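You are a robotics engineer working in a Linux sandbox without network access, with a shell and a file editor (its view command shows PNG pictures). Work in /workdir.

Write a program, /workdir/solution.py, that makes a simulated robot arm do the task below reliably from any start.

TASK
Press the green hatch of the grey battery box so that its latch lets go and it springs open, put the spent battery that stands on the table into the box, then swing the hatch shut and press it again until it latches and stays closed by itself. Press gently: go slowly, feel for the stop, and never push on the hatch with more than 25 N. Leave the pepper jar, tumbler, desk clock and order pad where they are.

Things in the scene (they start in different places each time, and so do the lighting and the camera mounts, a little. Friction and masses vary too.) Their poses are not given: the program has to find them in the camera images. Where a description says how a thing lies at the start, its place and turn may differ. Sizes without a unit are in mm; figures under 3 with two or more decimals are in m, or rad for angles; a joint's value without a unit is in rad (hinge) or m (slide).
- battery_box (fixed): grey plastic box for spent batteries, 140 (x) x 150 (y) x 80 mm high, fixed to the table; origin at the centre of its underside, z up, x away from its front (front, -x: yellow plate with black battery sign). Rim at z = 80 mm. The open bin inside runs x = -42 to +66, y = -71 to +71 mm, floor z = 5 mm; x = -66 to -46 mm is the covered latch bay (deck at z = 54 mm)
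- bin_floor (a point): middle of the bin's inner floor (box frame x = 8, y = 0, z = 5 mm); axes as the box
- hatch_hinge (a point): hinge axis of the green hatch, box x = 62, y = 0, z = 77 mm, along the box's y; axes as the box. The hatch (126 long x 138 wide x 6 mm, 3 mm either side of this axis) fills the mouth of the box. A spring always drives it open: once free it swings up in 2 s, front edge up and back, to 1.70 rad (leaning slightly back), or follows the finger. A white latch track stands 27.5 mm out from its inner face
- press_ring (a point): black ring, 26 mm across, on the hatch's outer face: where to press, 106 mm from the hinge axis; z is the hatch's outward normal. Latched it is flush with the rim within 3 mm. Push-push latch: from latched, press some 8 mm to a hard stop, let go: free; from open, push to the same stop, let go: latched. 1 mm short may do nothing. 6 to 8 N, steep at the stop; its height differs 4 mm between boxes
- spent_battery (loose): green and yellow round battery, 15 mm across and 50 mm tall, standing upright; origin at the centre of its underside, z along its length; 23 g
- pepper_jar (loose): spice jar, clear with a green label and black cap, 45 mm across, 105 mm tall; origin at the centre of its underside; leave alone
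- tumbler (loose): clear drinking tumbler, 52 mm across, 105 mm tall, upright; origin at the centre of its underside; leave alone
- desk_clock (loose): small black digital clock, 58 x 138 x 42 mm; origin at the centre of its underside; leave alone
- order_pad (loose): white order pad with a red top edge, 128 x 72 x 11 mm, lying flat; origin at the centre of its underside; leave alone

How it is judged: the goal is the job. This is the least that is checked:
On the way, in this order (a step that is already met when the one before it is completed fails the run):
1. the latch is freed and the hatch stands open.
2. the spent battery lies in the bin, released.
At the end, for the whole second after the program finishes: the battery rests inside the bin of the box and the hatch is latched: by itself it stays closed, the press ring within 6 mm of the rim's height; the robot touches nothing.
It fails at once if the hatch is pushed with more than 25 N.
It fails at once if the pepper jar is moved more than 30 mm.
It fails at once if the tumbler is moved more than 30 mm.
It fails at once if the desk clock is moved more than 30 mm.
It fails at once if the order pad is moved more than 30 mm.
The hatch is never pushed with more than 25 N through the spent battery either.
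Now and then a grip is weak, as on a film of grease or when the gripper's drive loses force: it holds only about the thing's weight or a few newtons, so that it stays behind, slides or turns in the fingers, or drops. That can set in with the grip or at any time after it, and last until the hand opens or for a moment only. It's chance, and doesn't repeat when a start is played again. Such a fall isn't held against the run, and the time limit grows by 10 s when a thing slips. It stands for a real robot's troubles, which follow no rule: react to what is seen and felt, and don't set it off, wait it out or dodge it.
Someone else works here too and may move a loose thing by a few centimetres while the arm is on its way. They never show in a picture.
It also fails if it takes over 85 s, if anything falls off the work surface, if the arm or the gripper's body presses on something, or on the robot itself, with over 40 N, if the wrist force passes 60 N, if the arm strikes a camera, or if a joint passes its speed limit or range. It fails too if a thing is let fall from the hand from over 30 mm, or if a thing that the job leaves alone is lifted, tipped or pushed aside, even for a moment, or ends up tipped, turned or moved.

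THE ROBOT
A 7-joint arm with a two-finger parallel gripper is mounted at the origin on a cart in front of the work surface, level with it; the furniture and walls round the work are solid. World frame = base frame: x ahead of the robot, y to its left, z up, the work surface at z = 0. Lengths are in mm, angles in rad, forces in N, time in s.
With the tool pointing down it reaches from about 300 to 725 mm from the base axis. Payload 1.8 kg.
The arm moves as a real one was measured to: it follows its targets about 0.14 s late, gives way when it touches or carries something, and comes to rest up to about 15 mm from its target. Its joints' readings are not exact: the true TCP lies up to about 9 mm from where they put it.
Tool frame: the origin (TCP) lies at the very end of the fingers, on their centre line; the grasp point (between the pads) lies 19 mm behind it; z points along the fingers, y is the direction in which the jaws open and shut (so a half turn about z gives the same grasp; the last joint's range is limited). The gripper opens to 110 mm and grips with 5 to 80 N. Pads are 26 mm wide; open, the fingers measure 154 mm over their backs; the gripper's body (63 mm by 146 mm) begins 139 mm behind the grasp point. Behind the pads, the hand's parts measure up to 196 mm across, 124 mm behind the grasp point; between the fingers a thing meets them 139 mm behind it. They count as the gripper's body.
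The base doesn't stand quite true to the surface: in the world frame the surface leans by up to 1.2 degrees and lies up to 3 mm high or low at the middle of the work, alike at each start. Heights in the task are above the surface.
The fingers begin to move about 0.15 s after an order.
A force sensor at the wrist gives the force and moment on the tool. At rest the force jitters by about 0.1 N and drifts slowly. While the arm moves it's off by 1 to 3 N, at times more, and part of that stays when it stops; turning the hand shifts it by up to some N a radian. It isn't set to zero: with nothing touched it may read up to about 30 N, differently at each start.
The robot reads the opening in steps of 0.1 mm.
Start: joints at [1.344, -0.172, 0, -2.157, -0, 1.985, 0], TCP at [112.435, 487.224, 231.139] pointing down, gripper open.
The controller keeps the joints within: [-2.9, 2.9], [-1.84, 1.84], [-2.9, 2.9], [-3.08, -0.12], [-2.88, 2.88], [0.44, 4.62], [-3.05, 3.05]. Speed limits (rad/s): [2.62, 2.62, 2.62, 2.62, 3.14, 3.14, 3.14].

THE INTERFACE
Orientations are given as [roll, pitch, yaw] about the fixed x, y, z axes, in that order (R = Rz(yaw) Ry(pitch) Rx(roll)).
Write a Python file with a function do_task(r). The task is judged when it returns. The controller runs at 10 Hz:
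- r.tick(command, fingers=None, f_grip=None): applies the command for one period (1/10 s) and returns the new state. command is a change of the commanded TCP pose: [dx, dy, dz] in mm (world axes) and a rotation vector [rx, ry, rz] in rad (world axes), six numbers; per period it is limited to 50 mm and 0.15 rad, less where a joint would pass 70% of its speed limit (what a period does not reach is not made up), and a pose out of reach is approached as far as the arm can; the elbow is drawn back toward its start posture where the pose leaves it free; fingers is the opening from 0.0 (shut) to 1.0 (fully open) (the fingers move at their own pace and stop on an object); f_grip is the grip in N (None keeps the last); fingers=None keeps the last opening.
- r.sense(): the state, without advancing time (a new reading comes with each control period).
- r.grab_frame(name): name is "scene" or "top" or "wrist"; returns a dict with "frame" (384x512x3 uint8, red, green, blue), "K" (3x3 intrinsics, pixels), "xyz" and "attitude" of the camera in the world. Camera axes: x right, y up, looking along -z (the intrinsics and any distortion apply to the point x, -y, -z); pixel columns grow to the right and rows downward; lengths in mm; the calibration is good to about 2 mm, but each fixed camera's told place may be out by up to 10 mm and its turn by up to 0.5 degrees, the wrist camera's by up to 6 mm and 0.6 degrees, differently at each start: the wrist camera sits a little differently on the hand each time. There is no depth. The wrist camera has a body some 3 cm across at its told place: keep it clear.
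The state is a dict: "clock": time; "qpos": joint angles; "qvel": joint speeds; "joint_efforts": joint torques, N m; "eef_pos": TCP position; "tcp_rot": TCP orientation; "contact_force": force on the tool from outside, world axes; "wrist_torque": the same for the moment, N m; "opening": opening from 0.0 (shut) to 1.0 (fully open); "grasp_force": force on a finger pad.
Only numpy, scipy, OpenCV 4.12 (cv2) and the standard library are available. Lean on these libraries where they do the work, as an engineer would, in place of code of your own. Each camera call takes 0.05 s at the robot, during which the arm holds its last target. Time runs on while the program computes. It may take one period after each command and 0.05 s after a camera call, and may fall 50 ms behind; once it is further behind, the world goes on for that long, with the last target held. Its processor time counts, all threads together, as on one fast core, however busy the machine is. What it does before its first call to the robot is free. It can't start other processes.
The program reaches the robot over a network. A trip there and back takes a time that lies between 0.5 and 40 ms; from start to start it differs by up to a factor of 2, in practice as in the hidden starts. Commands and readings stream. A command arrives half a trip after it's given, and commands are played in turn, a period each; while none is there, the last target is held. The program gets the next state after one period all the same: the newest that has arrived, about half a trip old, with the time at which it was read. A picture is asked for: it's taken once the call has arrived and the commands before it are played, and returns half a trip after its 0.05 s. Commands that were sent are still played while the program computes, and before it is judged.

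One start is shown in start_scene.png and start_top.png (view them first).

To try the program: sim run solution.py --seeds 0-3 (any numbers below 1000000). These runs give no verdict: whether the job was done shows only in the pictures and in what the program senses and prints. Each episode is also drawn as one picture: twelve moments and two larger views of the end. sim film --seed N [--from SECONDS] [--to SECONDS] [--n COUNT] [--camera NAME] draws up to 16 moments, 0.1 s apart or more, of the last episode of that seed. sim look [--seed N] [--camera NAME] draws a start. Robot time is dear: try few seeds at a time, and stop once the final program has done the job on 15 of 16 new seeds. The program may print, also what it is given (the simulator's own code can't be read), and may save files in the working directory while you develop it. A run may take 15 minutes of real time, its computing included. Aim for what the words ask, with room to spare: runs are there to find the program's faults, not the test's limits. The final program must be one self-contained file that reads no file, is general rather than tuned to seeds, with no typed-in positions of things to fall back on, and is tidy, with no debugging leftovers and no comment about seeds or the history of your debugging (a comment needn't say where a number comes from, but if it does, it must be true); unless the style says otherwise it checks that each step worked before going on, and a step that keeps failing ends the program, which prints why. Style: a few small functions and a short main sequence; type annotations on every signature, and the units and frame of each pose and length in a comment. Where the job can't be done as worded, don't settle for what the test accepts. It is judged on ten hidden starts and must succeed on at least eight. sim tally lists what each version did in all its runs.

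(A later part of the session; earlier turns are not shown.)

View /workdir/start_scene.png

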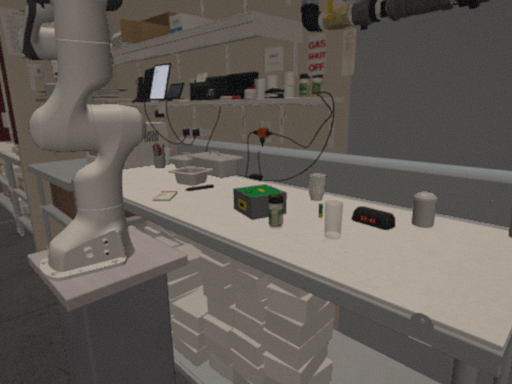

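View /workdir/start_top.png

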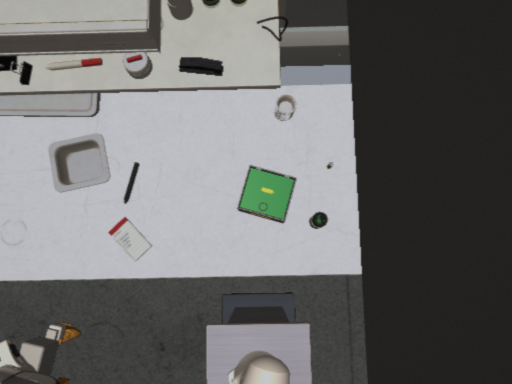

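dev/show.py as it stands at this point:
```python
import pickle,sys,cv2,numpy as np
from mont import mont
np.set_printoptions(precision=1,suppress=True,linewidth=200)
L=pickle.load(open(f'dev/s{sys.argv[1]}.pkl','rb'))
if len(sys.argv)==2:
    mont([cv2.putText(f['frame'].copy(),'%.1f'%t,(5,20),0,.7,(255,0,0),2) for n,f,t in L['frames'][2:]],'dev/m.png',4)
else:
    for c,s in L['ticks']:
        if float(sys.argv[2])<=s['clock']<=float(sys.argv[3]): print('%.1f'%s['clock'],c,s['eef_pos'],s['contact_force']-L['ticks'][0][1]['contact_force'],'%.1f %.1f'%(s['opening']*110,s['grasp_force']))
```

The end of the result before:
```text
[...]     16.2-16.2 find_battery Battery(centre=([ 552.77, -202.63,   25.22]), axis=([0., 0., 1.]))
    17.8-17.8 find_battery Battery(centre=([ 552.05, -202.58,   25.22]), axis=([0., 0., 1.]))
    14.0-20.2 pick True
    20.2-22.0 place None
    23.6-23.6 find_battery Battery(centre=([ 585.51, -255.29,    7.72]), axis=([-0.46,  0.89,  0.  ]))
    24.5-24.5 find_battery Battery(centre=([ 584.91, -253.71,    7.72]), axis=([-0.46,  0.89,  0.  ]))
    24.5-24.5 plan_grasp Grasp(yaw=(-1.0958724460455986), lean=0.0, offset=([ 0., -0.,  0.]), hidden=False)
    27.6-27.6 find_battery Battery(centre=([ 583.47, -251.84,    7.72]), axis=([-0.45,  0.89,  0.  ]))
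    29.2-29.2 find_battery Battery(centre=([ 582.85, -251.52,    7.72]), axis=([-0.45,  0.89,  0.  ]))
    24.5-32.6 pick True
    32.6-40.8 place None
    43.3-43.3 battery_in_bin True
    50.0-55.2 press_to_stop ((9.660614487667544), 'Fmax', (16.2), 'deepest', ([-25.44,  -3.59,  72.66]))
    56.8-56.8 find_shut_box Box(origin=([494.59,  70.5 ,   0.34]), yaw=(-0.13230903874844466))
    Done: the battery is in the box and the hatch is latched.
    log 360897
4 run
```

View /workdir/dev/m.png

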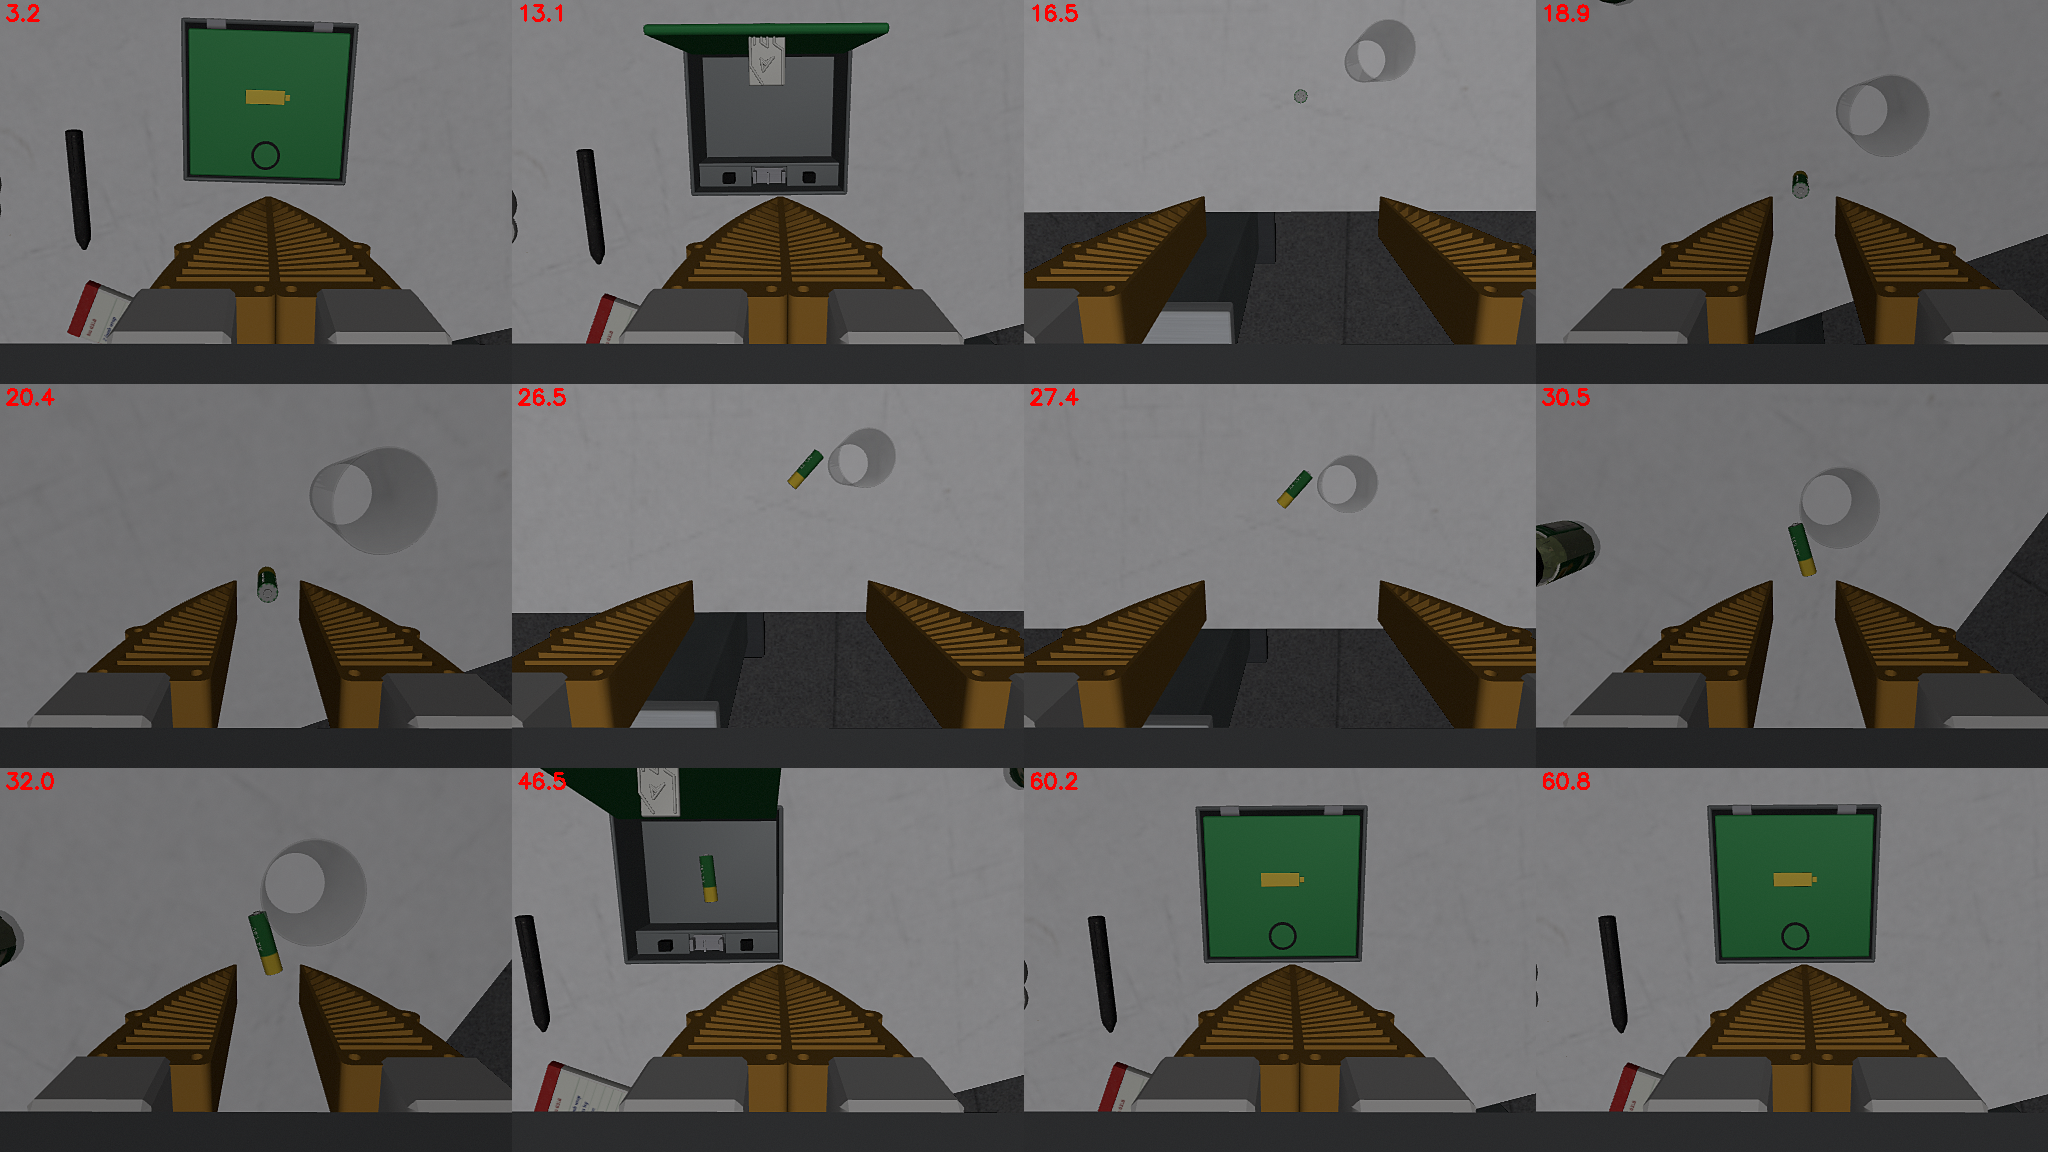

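```bash
cd /workdir; python3 dev/show.py 28 47 54 | awk 'NR%3==0'; python3 dev/show.py 28 32 37 | awk 'NR%3==0'; cat solution.py
```

```text
47.2 [582.4 131.9 238.3] [574.8 128.9 233.1] [-0.7 -0.2  0.7] 0.5 0.0
47.5 [639.2 137.7 238.3] [606.9 133.9 238.3] [-1. -1.  1.] 0.5 0.0
47.8 [707.7 144.6 238.3] [669.9 138.  236.3] [-0.8  0.1  0.1] 0.5 0.0
48.1 [752.7 149.2 238.3] [726.6 147.3 232.8] [-0.1  0.8  0.8] 0.5 0.0
48.4 [756.4 149.6 230.5] [747.8 150.  228.9] [-0.  -0.1 -0.1] 0.5 0.0
48.7 [756.4 149.6 204.4] [752.8 149.8 217. ] [-0.5  0.1  0.7] 0.5 0.0
49.0 [756.4 149.6 188.8] [754.9 150.3 189.9] [ 0.   0.4 -0. ] 0.5 0.0
49.3 [756.8 148.7 188.1] [755.4 150.3 184.3] [-0.5  0.1  0.3] 0.5 0.0
49.6 [757.3 146.5 185.8] [756.5 147.9 184.9] [-0.6 -0.3  0.1] 0.5 0.0
49.9 [757.3 146.  184.2] [756.4 146.  183.3] [-0.3 -0.4  0.1] 0.5 0.0
50.2 [752.2 147.5 186.2] [756.1 146.2 182.9] [-0.4 -0.5  0.2] 0.5 0.0
50.5 [736.3 152.  190.6] [753.7 149.9 182.7] [-0.8 -0.2 -0.4] 0.5 0.0
50.8 [720.  156.7 192.1] [741.9 152.9 186.5] [ 1.2 -0.3  0.3] 0.5 0.6
51.1 [703.6 161.4 190.9] [728.6 156.3 188.8] [ 2.2 -0.6  0.4] 0.5 1.0
51.4 [687.5 166.  186.9] [713.7 160.5 187.7] [ 1.6 -0.7  1.1] 0.5 1.2
51.7 [672.2 170.3 180.2] [699.  164.7 184.8] [ 1.8 -0.2  1.8] 0.5 1.4
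52.0 [658.1 174.4 170.9] [684.6 169.1 178.2] [ 1.8 -0.6  2.7] 0.5 1.5
52.3 [645.6 177.9 159.4] [673.3 172.5 169.8] [ 2.2 -0.9  5.1] 0.5 2.0
52.6 [634.9 181.  145.9] [662.  176.  159.6] [ 1.6 -1.5  5.8] 0.5 2.4
52.9 [626.5 183.4 130.8] [650.4 179.2 147.9] [ 1.8 -0.3  5.9] 0.5 2.7
53.2 [620.5 185.1 114.4] [640.3 181.5 136.2] [3.4 0.6 4.2] 0.5 2.8
53.5 [617.  186.1  97.2] [632.6 183.7 121.8] [ 1.6 -0.2  6.4] 0.5 3.2
53.8 [616.5 186.3  88.6] [627.2 185.1 107.1] [0.6 0.4 6.7] 0.5 3.2
32.3 [ 480.4 -278.6   66.8] [ 474.8 -273.4   69.8] [-0.2  0.5  0.5] 40.0 0.0
32.6 [ 482.  -279.9   56.3] [ 475.7 -276.3   63.1] [-0.2  0.2  0.5] 40.0 0.0
32.9 [ 483.2 -280.3   45.8] [ 476.9 -276.9   51. ] [-0.7 -0.5  0.6] 40.0 0.0
33.2 [ 483.8 -280.5   35.3] [ 478.1 -277.4   40.9] [-0.7  0.1  0.8] 40.0 0.0
33.5 [ 483.8 -280.5   24.8] [ 479.1 -277.8   30.8] [-0.3 -0.6  0.5] 40.0 0.0
33.8 [ 483.5 -280.3   14.3] [ 479.9 -278.1   20.5] [-0.7  0.5  0.1] 40.0 0.0
34.1 [ 482.9 -280.     3.8] [ 480.4 -278.4   10.2] [ 0.1 -0.6 -0.1] 40.0 0.0
34.4 [ 482.3 -279.7   -0.3] [ 480.8 -278.7    5.2] [-3.3  2.1  8.4] 40.0 4.3
34.7 [ 482.3 -279.7   15.8] [ 481.1 -278.8    6. ] [-0.5  0.3  0.4] 40.0 0.1
35.0 [ 482.3 -279.7   15.8] [ 481.9 -279.5    7.3] [-0.  -0.2  0.2] 40.0 0.0
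35.3 [ 482.3 -279.7   15.8] [ 481.9 -279.6    7.4] [-0.3 -0.1 -0.2] 11.7 29.9
35.6 [ 482.  -279.2   20.1] [ 481.9 -279.6    7.4] [-0.5  0.  -0.4] 11.7 29.9
35.9 [ 478.6 -273.3   69.5] [ 480.9 -278.8   27.4] [-0.7  0.6 -1.4] 11.7 29.9
36.2 [ 474.1 -265.5  135.3] [ 478.2 -273.8   95.8] [ 1.4 -0.6 -2.6] 11.7 29.9
36.5 [ 471.8 -261.5  168.3] [ 472.8 -267.1  155.4] [-0.7 -0.2  1.5] 11.7 29.9
36.8 [ 481.9 -239.8  168.3] [ 474.8 -259.5  165. ] [-1.  -1.3 -1.2] 11.7 29.9
"""Open the push-push hatch, put the spent battery in the box, latch the hatch again.

Units: mm, rad, N, s. Frames: world (the robot's base), tool (origin at the TCP),
box (origin under its centre, x away from its front, z up).
"""
import itertools
from dataclasses import dataclass
from typing import Any, Callable, Optional

import cv2
import numpy as np
from numpy.typing import ArrayLike
from scipy.spatial.transform import Rotation

# Box frame, mm.
RIM_Z = 80.0
FLOOR_Z = 5.0
HINGE = np.array([62.0, 0.0, 77.0])
RING = np.array([-44.0, 0.0, RIM_Z])
BOX_VIEWPOINT = np.array([-60.0, 0.0, 190.0])  # TCP place that shows the whole mouth
BOX_FRONT = np.array([-90.0, 0.0, 120.0])  # TCP place just outside the hatch's swing
HATCH_SIZE = np.array([126.0, 138.0])
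LATCH_TRAVEL = 8.0
BEHIND_HATCH = 1.95  # rad about the hinge; the hatch opens to 1.70

# Sizes, mm.
BATTERY_RADIUS = 7.5
BATTERY_LENGTH = 50.0
CAP_RADIUS = 6.7
JAW_SPAN = 110.0
PAD_HALF_WIDTH = 13.0
GRASP_GAP = 40.0
FINGERS_HALF_SIZE = np.array([PAD_HALF_WIDTH, GRASP_GAP / 2 + 28])  # tool x and y, level with the jar's top
HAND_HALF_SIZE = np.array([35.0, 75.0])  # tool x and y

# TCP heights above the table, mm.
TRAVEL_Z = 230.0  # clears the open hatch
CARRY_Z = 160.0  # the held battery clears the jar and the tumbler

# Forces, N.
PRESS_FORCE = 14.0  # above the latch's 8 N, well below the 25 N allowed
TOUCH_FORCE = 5.0
GRIP_FORCE = 30.0

# Colours: OpenCV hue range and least saturation.
ORANGE = ((8, 24), 130)
HATCH_GREEN = ((50, 85), 70)
CAP_RIM_GREEN = ((45, 95), 40)
GREEN_OR_YELLOW = ((15, 95), 80)

PRESS_LEAN = 0.18  # rad, so that always the same edge of the fingertips touches the hatch
PERIOD = 0.1  # s
LAG = 0.22  # s from a command to its reading
TRIES = 3
UP = np.array([0.0, 0.0, 1.0])


class StepFailed(Exception):
    """A step did not work and the program can't go on."""


@dataclass
class Box:
    origin: np.ndarray  # world, mm
    yaw: float  # about world z, rad

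    def to_world(self, points: ArrayLike) -> np.ndarray:
        """Box frame to world, mm."""
        return self.origin + Rotation.from_euler("z", self.yaw).apply(points)

    def to_box(self, points: ArrayLike) -> np.ndarray:
        """World to box frame, mm."""
        return Rotation.from_euler("z", -self.yaw).apply(points - self.origin)


@dataclass
class Battery:
    centre: np.ndarray  # world, mm
    axis: np.ndarray  # world, unit vector

    @property
    def upright(self) -> bool:
        return bool(self.axis[2] > 0.5)


@dataclass
class Grasp:
    yaw: float  # heading of tool x: world, rad
    lean: float  # rad, as in pointing_down
    offset: np.ndarray  # TCP beside the battery's centre, away from a close neighbour: world, mm
    hidden: bool  # the wrist camera may lose sight of the battery on the way down


@dataclass
class View:
    rgb: np.ndarray
    intrinsics: np.ndarray  # pixels
    place: np.ndarray  # camera in the world, mm
    turn: Rotation  # camera (x right, y down, z ahead) to world

    def project(self, points: np.ndarray) -> np.ndarray:
        """World points (mm) to pixels."""
        rays = self.turn.inv().apply(points - self.place) @ self.intrinsics.T
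        return (rays[..., :2] / rays[..., 2:]).astype(np.float32)

    def on_plane(self, pixels: np.ndarray, z: float) -> np.ndarray:
        """Pixels to world points (mm) at world height z (mm)."""
        rays = self.turn.apply(np.insert(pixels, 2, 1, axis=-1) @ np.linalg.inv(self.intrinsics).T)
        return self.place + rays * (z - self.place[2]) / rays[..., 2:]

    def coloured(self, hues: tuple[int, int], saturation: int) -> np.ndarray:
        """Mask of the pixels in an OpenCV hue range with at least this saturation."""
        hsv = cv2.cvtColor(self.rgb, cv2.COLOR_RGB2HSV)
        return cv2.inRange(hsv, (hues[0], saturation, 25), (hues[1], 255, 255))


def pointing_down(yaw: float, lean: float = 0.0) -> Rotation:
    """Tool to world: tool x along the heading yaw, the fingertips leading by lean (rad)."""
    return Rotation.from_euler("xyz", [np.pi, -lean, yaw])


class Arm:
    """Smooth TCP moves, trimmed for the arm's sag. Poses are in the world, mm."""

    def __init__(self, robot: Any) -> None:
        self.robot = robot
        self.state = robot.sense()
        self.goal = np.array(self.state["eef_pos"])
        self.turn = Rotation.from_euler("xyz", self.state["tcp_rot"])
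        self.sent = self.goal.copy()  # the controller's target
        self.trim = np.zeros(3)  # added to the goal
        self.camera_shift = np.zeros(3)  # wrist camera's true minus told place: tool, mm

    @property
    def tcp(self) -> np.ndarray:
        """Measured TCP: world, mm."""
        return np.array(self.state["eef_pos"])

    @property
    def gap(self) -> float:
        """Between the pads, mm."""
        return self.state["opening"] * JAW_SPAN

    def step(self, goal: np.ndarray, turn: Rotation, gap: Optional[float] = None) -> None:
        """Aim at a pose, and a finger gap (mm), for one period."""
        target = goal + self.trim
        command = [*(target - self.sent), *(turn * self.turn.inv()).as_rotvec()]
        self.state = self.robot.tick(command, None if gap is None else gap / JAW_SPAN, GRIP_FORCE)
        self.goal, self.turn, self.sent = goal, turn, target

    def hold(self, seconds: float, gap: Optional[float] = None) -> np.ndarray:
        """Stay put; returns the mean force reading (world, N)."""
        forces = []
        for _ in range(round(seconds / PERIOD)):
            self.step(self.goal, self.turn, gap)
            forces.append(self.state["contact_force"])
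        return np.mean(forces, axis=0)

    def move(self, goal: np.ndarray, turn: Optional[Rotation] = None, gap: Optional[float] = None,
             speed: float = 220.0, abort: Callable[[], bool] = lambda: False) -> None:
        """Go straight to a pose at a mean speed (mm/s), unless abort() comes true."""
        start, start_turn = self.goal, self.turn
        twist = np.zeros(3) if turn is None else (turn * start_turn.inv()).as_rotvec()
        seconds = 0.3 + max(np.linalg.norm(goal - start) / speed, np.linalg.norm(twist) / 0.9)
        for phase in np.linspace(0, 1, int(seconds / PERIOD) + 2)[1:]:
            if abort():
                return
            share = phase * phase * (3 - 2 * phase)
            self.step(start + share * (goal - start), Rotation.from_rotvec(share * twist) * start_turn, gap)

    def move_to_height(self, z: float, speed: float = 220.0) -> None:
        """Go straight up or down to world height z (mm) at a mean speed (mm/s)."""
        self.move(np.append(self.goal[:2], z), speed=speed)

    def settle(self) -> None:
        """Come to rest, trimming until the TCP is within 3 mm of the goal."""
        self.hold(0.2)
        for _ in range(10):
            if np.linalg.norm(self.goal - self.tcp) < 3:
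                return
            self.trim += 0.22 * (self.goal - self.tcp)
            self.hold(PERIOD)

    def feel_down(self, z: float, speed: float, force: float, zero: np.ndarray) -> bool:
        """Descend plumb at speed (mm/s) to world z (mm); True if stopped by force (N) over the reading zero."""
        while self.tcp[2] - speed * LAG > z and self.goal[2] > z - 40:
            push = self.state["contact_force"][2] - zero[2]
            if push > force:
                return True
            if push < 2:  # in contact, friction would wind the trim up
                self.trim[:2] += 0.15 * (self.goal - self.tcp)[:2]
            self.step(self.goal - UP * speed * PERIOD, self.turn)
        return False

    def look(self, camera: str = "wrist") -> View:
        shot = self.robot.grab_frame(camera)
        place = shot["xyz"] + (self.turn.apply(self.camera_shift) if camera == "wrist" else 0)
        turn = Rotation.from_euler("xyz", shot["attitude"]) * Rotation.from_euler("x", np.pi)
        return View(shot["frame"], np.array(shot["K"]), place, turn)


# ---------------------------------------------------------------- seeing

def outlines(mask: np.ndarray) -> list[np.ndarray]:
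    """Outer contours of a mask, pixels."""
    found, _ = cv2.findContours(mask.astype(np.uint8), cv2.RETR_EXTERNAL, cv2.CHAIN_APPROX_NONE)
    return [contour[:, 0].astype(np.float32) for contour in found]


def fingertip_pixel(view: View, expected: np.ndarray, side: int) -> np.ndarray:
    """Pixel of the left (side -1) or right (+1) fingertip's inner corner, expected near a world point (mm)."""
    left, top = view.project(expected).astype(int) - 25
    saturation = cv2.cvtColor(view.rgb[top:top + 50, left:left + 50], cv2.COLOR_RGB2HSV)[..., 1].copy()
    rows, columns = np.nonzero(cv2.threshold(saturation, 0, 1, cv2.THRESH_OTSU)[1])
    inner = side * (np.min(side * columns[rows < rows.min() + 4]) - 0.5)
    return np.array([left + inner, top + rows.min() - 0.5])


def calibrate_wrist_camera(arm: Arm) -> None:
    """Correct the camera's place on the hand: its rays to the open fingertips must meet them."""
    view = arm.look()
    lines, misses = [], []
    for side in (-1, 1):
        corner = arm.tcp + arm.turn.apply([PAD_HALF_WIDTH, side * arm.gap / 2, 0])  # world, mm
        ray = view.on_plane(fingertip_pixel(view, corner, side), corner[2]) - view.place
        lines.append(np.eye(3) - np.outer(ray, ray) / (ray @ ray))
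        misses.append(lines[-1] @ (corner - view.place))
    shift = np.linalg.lstsq(np.vstack(lines), np.hstack(misses), rcond=None)[0]  # world, mm
    if np.linalg.norm(shift) < 12:  # more is a misreading, and the told place stands
        arm.camera_shift = arm.turn.inv().apply(shift)


def find_shut_box(view: View) -> Optional[Box]:
    """The box's pose, if a level green rectangle of the hatch's size shows."""
    for outline in outlines(view.coloured(*HATCH_GREEN)):
        if cv2.contourArea(outline) < 500:
            continue
        flat = view.on_plane(outline, RIM_Z)[:, :2].astype(np.float32)  # world, mm
        centre, size, degrees = cv2.minAreaRect(flat)
        quarters = round(degrees / 90)  # the box's front faces the robot
        size = np.roll(size, quarters)
        if np.abs(size / HATCH_SIZE - 1).max() > 0.08:
            continue
        # The apparent size gives the distance, and so the height.
        middle = view.place + (np.append(centre, RIM_Z) - view.place) * HATCH_SIZE.sum() / size.sum()
        box = Box(middle, np.radians(degrees - 90 * quarters))
        return Box(box.to_world([HATCH_SIZE[0] / 2 - HINGE[0], 0, -RIM_Z]), box.yaw)
    return None


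def region(view: View, corners: np.ndarray) -> np.ndarray:
    """Mask of the convex shape with these corners (world, mm)."""
    hull = cv2.convexHull(view.project(corners)).round().astype(np.int32)
    return cv2.fillConvexPoly(np.zeros(view.rgb.shape[:2], np.uint8), hull, 1) > 0


def hatch_is_open(view: View, box: Box) -> bool:
    mouth = box.to_world([[x, y, RIM_Z] for x in (-60, 45) for y in (-65, 65)])  # world, mm
    return bool(np.mean(view.coloured(*HATCH_GREEN)[region(view, mouth)] > 0) < 0.1)


def battery_spots(view: View) -> list[np.ndarray]:
    """Places within reach (world, mm) where the top camera shows a lone dark speck on the table, clearest first."""
    grey = cv2.GaussianBlur(view.rgb[..., 0].astype(np.float32), (0, 0), 0.8)
    ring = np.abs(np.hypot(*np.mgrid[-8:9, -8:9]) - 7) < 0.6
    contrast = (cv2.erode(grey, ring.astype(np.uint8)) - grey) / np.percentile(grey, 85)
    peaks = np.argwhere((contrast > 0.08) & (contrast == cv2.dilate(contrast, np.ones((9, 9)))))
    peaks = sorted(peaks, key=lambda peak: -contrast[tuple(peak)])
    spots = [view.on_plane(peak[::-1], BATTERY_LENGTH / 3) for peak in peaks]
    return [spot for spot in spots if 300 < np.linalg.norm(spot[:2]) < 750]


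def find_standing_battery(view: View, table_z: float) -> Optional[Battery]:
    """Match the battery's top, a light disc in a green rim, over a table at world height table_z (mm)."""
    top_z = table_z + BATTERY_LENGTH  # world, mm
    radius = CAP_RADIUS * view.intrinsics[0, 0] / (view.place[2] - top_z)  # pixels
    distance = np.hypot(*np.mgrid[-16:17, -16:17])
    rim, disc = np.abs(distance - radius) < 0.6, distance < radius - 1.5
    green = view.coloured(*CAP_RIM_GREEN)
    red = view.rgb[..., 0]
    light = (red > 0.4 * np.percentile(red, 75)) & (view.coloured((0, 180), 60) == 0)
    on_rim = cv2.filter2D(cv2.dilate(green, np.ones((3, 3))), cv2.CV_32F, rim / rim.sum() / 255)
    in_disc = cv2.filter2D(light.astype(np.float32), -1, disc / disc.sum())
    score = on_rim - 2 * (1 - in_disc)
    _, best, _, peak = cv2.minMaxLoc(score)
    if best < 0.72:
        return None
    plateau = np.argwhere(score > best - 0.15)[:, ::-1]
    pixel = plateau[np.linalg.norm(plateau - peak, axis=1) < 3].mean(axis=0)
    return Battery(view.on_plane(pixel, top_z) - UP * BATTERY_LENGTH / 2, UP)


def find_lying_battery(view: View, table_z: float) -> Optional[Battery]:
    """Find a green and yellow bar of the battery's size on a table at world height table_z (mm)."""
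    z = table_z + BATTERY_RADIUS  # world, mm
    mask = cv2.morphologyEx(view.coloured(*GREEN_OR_YELLOW), cv2.MORPH_CLOSE, np.ones((3, 3)))
    green = view.coloured(*HATCH_GREEN) > 0
    for outline in outlines(mask):
        if len(outline) < 40:
            continue
        points = view.on_plane(outline, z)  # world, mm
        centre, size, degrees = cv2.minAreaRect(points[:, :2].astype(np.float32))
        if (abs(max(size) - BATTERY_LENGTH) < 8 and abs(min(size) - 2 * BATTERY_RADIUS) < 5
                and 0.25 < green[region(view, points)].mean() < 0.85):
            heading = np.radians(degrees + 90 * (size[1] > size[0]))
            return Battery(np.append(centre, z), np.array([np.cos(heading), np.sin(heading), 0.0]))
    return None


def find_battery(view: View, table_z: float) -> Optional[Battery]:
    """The battery in a wrist picture, on a table at world height table_z (mm)."""
    return find_standing_battery(view, table_z) or find_lying_battery(view, table_z)


def battery_in_bin(view: View, box: Box) -> bool:
    """Whether the battery's green or yellow shows in the grey box."""
    mouth = box.to_world([[x, y, RIM_Z] for x in (-38, 50) for y in (-71, 71)])  # world, mm
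    return np.count_nonzero(view.coloured(*GREEN_OR_YELLOW)[region(view, mouth)]) >= 15


def neighbours(view: View, battery: Battery, table_z: float) -> np.ndarray:
    """Edges of other things seen from above the battery, as world points (mm) at height table_z (mm)."""
    edges = cv2.Canny(cv2.GaussianBlur(view.rgb, (3, 3), 0), 18, 36)
    edges[cv2.dilate(cv2.erode(view.coloured(*ORANGE), np.ones((3, 3))), np.ones((13, 13))) > 0] = 0
    ends = view.project(battery.centre + np.outer([-0.5, 0.5], battery.axis * BATTERY_LENGTH)).round().astype(int)
    width = 2 * (BATTERY_RADIUS + 3.5) * view.intrinsics[0, 0] / (view.place[2] - battery.centre[2])  # pixels
    cv2.line(edges, ends[0], ends[1], 0, round(width))
    _, labels, stats, _ = cv2.connectedComponentsWithStats(edges)
    long_edges = (edges > 0) & (stats[labels, cv2.CC_STAT_AREA] > 25)
    return view.on_plane(np.argwhere(long_edges)[:, ::-1], table_z)


def clearance(points: np.ndarray, half_size: ArrayLike, yaw: float) -> float:
    """Gap (mm, at most 30) from points (world axes, mm from the TCP) to a centred rectangle (mm) turned by yaw."""
    beyond = np.abs(Rotation.from_euler("z", -yaw).apply(points)[:, :2]) - half_size
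    return float(np.min(np.linalg.norm(beyond.clip(0), axis=1) + beyond.max(axis=1).clip(max=0), initial=30))


def plan_grasp(view: View, battery: Battery, box: Box) -> Grasp:
    """The grasp that leaves the most room round the fingers and the hand's body."""
    if battery.upright:
        natural, twists = 0.0, np.linspace(-np.pi / 2, np.pi / 2, 25)
    else:
        natural = (np.arctan2(battery.axis[1], battery.axis[0]) + np.pi / 2) % np.pi - np.pi / 2
        twists = np.linspace(-0.3, 0.3, 5)
    things = neighbours(view, battery, box.origin[2]) - battery.centre  # world axes, mm
    things = things[np.linalg.norm(things[:, :2], axis=1) < 90]
    hatch_top = box.to_world([[75, y, 200] for y in np.linspace(-69, 69, 15)]) - battery.centre  # world axes, mm
    lean = float(np.clip((battery.centre[0] - 640) / 300, 0, 0.3))  # far out, keep the hand back from the shelf
    options = []
    for twist, slide in itertools.product(twists, (0.0, -4.0, 4.0, -7.0, 7.0)):  # rad; mm along tool x
        yaw = natural + twist
        ahead = np.array([np.cos(yaw), np.sin(yaw), 0.0])
        room = min(clearance(things - (slide - 42 * lean) * ahead, FINGERS_HALF_SIZE + [42 * lean, 0], yaw),
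                   clearance(hatch_top - (slide - 160 * lean) * ahead, HAND_HALF_SIZE, yaw))
        merit = min(room, 15) + 0.3 * room - abs(twist) - 0.5 * abs(slide)
        hidden = clearance(things - 15 * ahead, (11, 10), yaw) < 0
        options.append((merit, room, Grasp(yaw, lean, slide * ahead, hidden)))
    _, room, grasp = max(options, key=lambda option: option[0])
    if room < -8:  # FINGERS_HALF_SIZE is generous: the fingers taper
        raise StepFailed("there is no room for the fingers round the battery")
    return grasp


# ---------------------------------------------------------------- doing

def view_box(arm: Arm, box: Box, aside: float = 0.0) -> View:
    """A wrist picture of the whole box from box y = aside (mm), the fingers shut and clear of the hatch's swing."""
    arm.move(box.to_world(BOX_VIEWPOINT + [0, aside, 0]), pointing_down(box.yaw), 0.0)
    arm.hold(0.3)
    return arm.look()


def locate_box(arm: Arm, overview: View) -> Box:
    rough = find_shut_box(overview)
    if rough is None:
        raise StepFailed("the top camera shows no shut green hatch")
    # From so far the hatch's size says little about its height: stand the box on the nominal table.
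    rough.origin = overview.on_plane(overview.project(rough.origin + UP * RIM_Z), RIM_Z) - UP * RIM_Z
    for _ in range(TRIES):
        box = find_shut_box(view_box(arm, rough))
        if box is not None:
            return box
    raise StepFailed("the wrist camera shows no shut green hatch")


def on_ring(box: Box, angle: float) -> tuple[np.ndarray, Rotation]:
    """TCP pose (world, mm) that puts the fingertips' lower edge on the ring of a hatch open by angle (rad)."""
    ring = box.to_world(HINGE + Rotation.from_euler("y", angle).apply(RING - HINGE))
    turn = pointing_down(box.yaw, PRESS_LEAN + 0.16 * angle)  # more lean keeps the hand back from the shelf
    return ring + turn.apply([PAD_HALF_WIDTH, 0, 0]), turn


def press_to_stop(arm: Arm, box: Box, zero: np.ndarray) -> float:
    """Press until the stop is felt, let go and back out. zero is the free force reading (world, N).

    Returns how far (mm) below the expected rim the stop was.
    """
    level_z = on_ring(box, 0.0)[0][2]  # TCP on the level hatch: world, mm
    felt = arm.feel_down(level_z - 25, 14.0, PRESS_FORCE, zero)
    arm.hold(0.2)
    depth = level_z - arm.tcp[2]
    arm.move_to_height(level_z + 20, speed=60.0)
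    arm.move(box.to_world(BOX_FRONT), speed=100.0)
    if not felt:
        raise StepFailed("the hatch's stop was not felt")
    return depth


def open_hatch(arm: Arm, box: Box) -> Box:
    """Free the latch; returns the box with its height corrected by touch."""
    for _ in range(TRIES):
        arm.move(*on_ring(box, 0.15), speed=150.0)
        arm.settle()
        depth = press_to_stop(arm, box, arm.hold(0.2))
        view = view_box(arm, box)
        for _ in range(8):
            if hatch_is_open(view, box):
                return Box(box.origin + UP * (LATCH_TRAVEL - depth), box.yaw)
            arm.hold(0.2)
            view = arm.look()
        if find_shut_box(view) is None:
            raise StepFailed("the hatch sticks part-way open")
    raise StepFailed("the latch does not let go")


def survey(arm: Arm, box: Box, spot: np.ndarray) -> tuple[View, Optional[Battery]]:
    """Look for the battery with the wrist camera straight above a spot (world, mm)."""
    z = box.origin[2] + TRAVEL_Z
    if arm.goal[2] < z - 1:
        arm.move_to_height(z)
    arm.move(np.array([np.clip(spot[0] - 70, 300, 610), spot[1], z]), pointing_down(0.0), JAW_SPAN)
    arm.hold(0.3)
    view = arm.look()
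    return view, find_battery(view, box.origin[2])


def search_battery(arm: Arm, box: Box, spots: list[np.ndarray]) -> tuple[View, Battery]:
    """Visit likely spots (world, mm) until the battery shows, from straight above if possible."""
    ahead = np.array([130.0, 0.0, 0.0])  # world, mm
    for spot in spots[:3] + [first + sign * ahead for first in spots[:1] for sign in (1, -1)]:
        view, battery = survey(arm, box, spot)
        if battery is None:
            continue
        if np.linalg.norm((battery.centre - view.place)[:2]) > 30:
            overhead, again = survey(arm, box, battery.centre)
            if again is not None:
                return overhead, again
        return view, battery
    raise StepFailed("the battery is nowhere to be seen")


def holding(arm: Arm) -> bool:
    return BATTERY_RADIUS < arm.gap < 3 * BATTERY_RADIUS


def grip(arm: Arm) -> bool:
    """Close the fingers, a second time if the grip feels weak; True if the battery is between them."""
    arm.hold(0.2)
    arm.hold(0.6, gap=0.0)
    if holding(arm) and arm.state["grasp_force"] < GRIP_FORCE / 2:
        arm.hold(0.4, GRASP_GAP)
        arm.hold(0.6, gap=0.0)
    return holding(arm)


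def pick(arm: Arm, battery: Battery, grasp: Grasp, table_z: float) -> bool:
    """Grip the battery on a table at world height table_z (mm); False if it has moved or is missed."""
    above = np.append((battery.centre + 2 * grasp.offset)[:2], arm.goal[2])  # world, mm
    arm.move(above, pointing_down(grasp.yaw, grasp.lean), GRASP_GAP)
    zero = arm.hold(0.2)
    for height, speed, berth in ((130.0, 120.0, 2), (70.0, 60.0, 1)):  # TCP above the table, mm; mm/s; offsets
        if arm.feel_down(table_z + height, speed, 2 * TOUCH_FORCE, zero):
            return False
        arm.hold(0.2)
        zero = arm.hold(0.2)
        seen = find_battery(arm.look(), table_z) or (battery if grasp.hidden else None)
        if seen is None or np.linalg.norm(seen.centre - battery.centre) > 10:
            return False
        battery = seen
        arm.step(np.append((battery.centre + berth * grasp.offset)[:2], arm.goal[2]), arm.turn)
    if battery.upright:
        if arm.feel_down(table_z + 20, 35.0, TOUCH_FORCE, zero):
            return False
    else:
        arm.feel_down(table_z - 15, 35.0, TOUCH_FORCE, zero)
        arm.move_to_height(arm.tcp[2] + 3)
    return grip(arm)


def place(arm: Arm, box: Box, grasp: Grasp) -> None:
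    """Carry the battery in from the side, clear of the hatch, and set it on the bin's floor. Stops if it is lost."""
    x, y, _ = box.to_box(arm.goal + 3 * grasp.offset)  # box frame, mm
    turn = pointing_down(box.yaw, grasp.lean + 0.06)  # the extra lean keeps the camera off the hatch
    route = (([x, y, CARRY_Z], None), ([0, np.clip(y, -150, 150), CARRY_Z], turn), ([0, 0, CARRY_Z], turn),
             ([0, 0, FLOOR_Z + BATTERY_LENGTH + 5], turn))  # box frame, mm
    for point, point_turn in route:
        arm.move(box.to_world(point), point_turn, abort=lambda: not holding(arm))
    if holding(arm):
        arm.hold(0.2)
        if not arm.feel_down(box.origin[2] - 12, 25.0, TOUCH_FORCE, arm.hold(0.2)):
            raise StepFailed("the bin's floor was not felt")
        arm.move_to_height(arm.tcp[2] + 2)
    arm.hold(0.5, GRASP_GAP)


def stow_battery(arm: Arm, box: Box, spots: list[np.ndarray]) -> None:
    """Get the battery, expected at one of the spots (world, mm), into the bin."""
    for attempt in range(TRIES + 1):
        view, battery = search_battery(arm, box, spots)
        grasp = plan_grasp(view, battery, box)
        if attempt > 0 and np.linalg.norm(battery.centre - spots[-1]) < 3:
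            grasp.hidden = True  # it has not moved, so it may just be hard to see from close by
        if pick(arm, battery, grasp, box.origin[2]):
            place(arm, box, grasp)
        else:
            arm.hold(0.4, GRASP_GAP)
        spots = [arm.tcp, battery.centre]
        near_box = np.linalg.norm(box.to_box(arm.tcp)[:2]) < 130
        if near_box:
            arm.move_to_height(box.origin[2] + TRAVEL_Z)
            if battery_in_bin(view_box(arm, box, -70.0), box):
                return
    raise StepFailed("the battery could not be put into the bin")


def close_hatch(arm: Arm, box: Box) -> None:
    """Reach behind the open hatch, sweep it shut with the fingertips and latch it."""
    for _ in range(TRIES):
        behind, turn = on_ring(box, BEHIND_HATCH)
        arm.move_to_height(box.origin[2] + TRAVEL_Z)
        arm.move(np.append(behind[:2], arm.goal[2]), turn, 0.0)
        arm.move(behind, speed=100.0)
        arm.settle()
        zero = arm.hold(0.2)
        for angle in np.linspace(BEHIND_HATCH, 0.05, 36):
            arm.step(*on_ring(box, angle))
            if np.linalg.norm(arm.state["contact_force"] - zero) > PRESS_FORCE:
                raise StepFailed("something blocks the hatch")
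        press_to_stop(arm, box, zero)
        view_box(arm, box)
        arm.hold(0.5)
        if find_shut_box(arm.look()) is not None:
            return
    raise StepFailed("the hatch does not stay latched")


def do_task(r: Any) -> None:
    arm = Arm(r)
    try:
        calibrate_wrist_camera(arm)
        overview = arm.look("top")
        box = locate_box(arm, overview)
        box = open_hatch(arm, box)
        stow_battery(arm, box, battery_spots(overview))
        close_hatch(arm, box)
        print("Done: the battery is in the box and the hatch is latched.")
    except StepFailed as failure:
        print(f"Stopped: {failure}.")
        arm.move_to_height(TRAVEL_Z)
```

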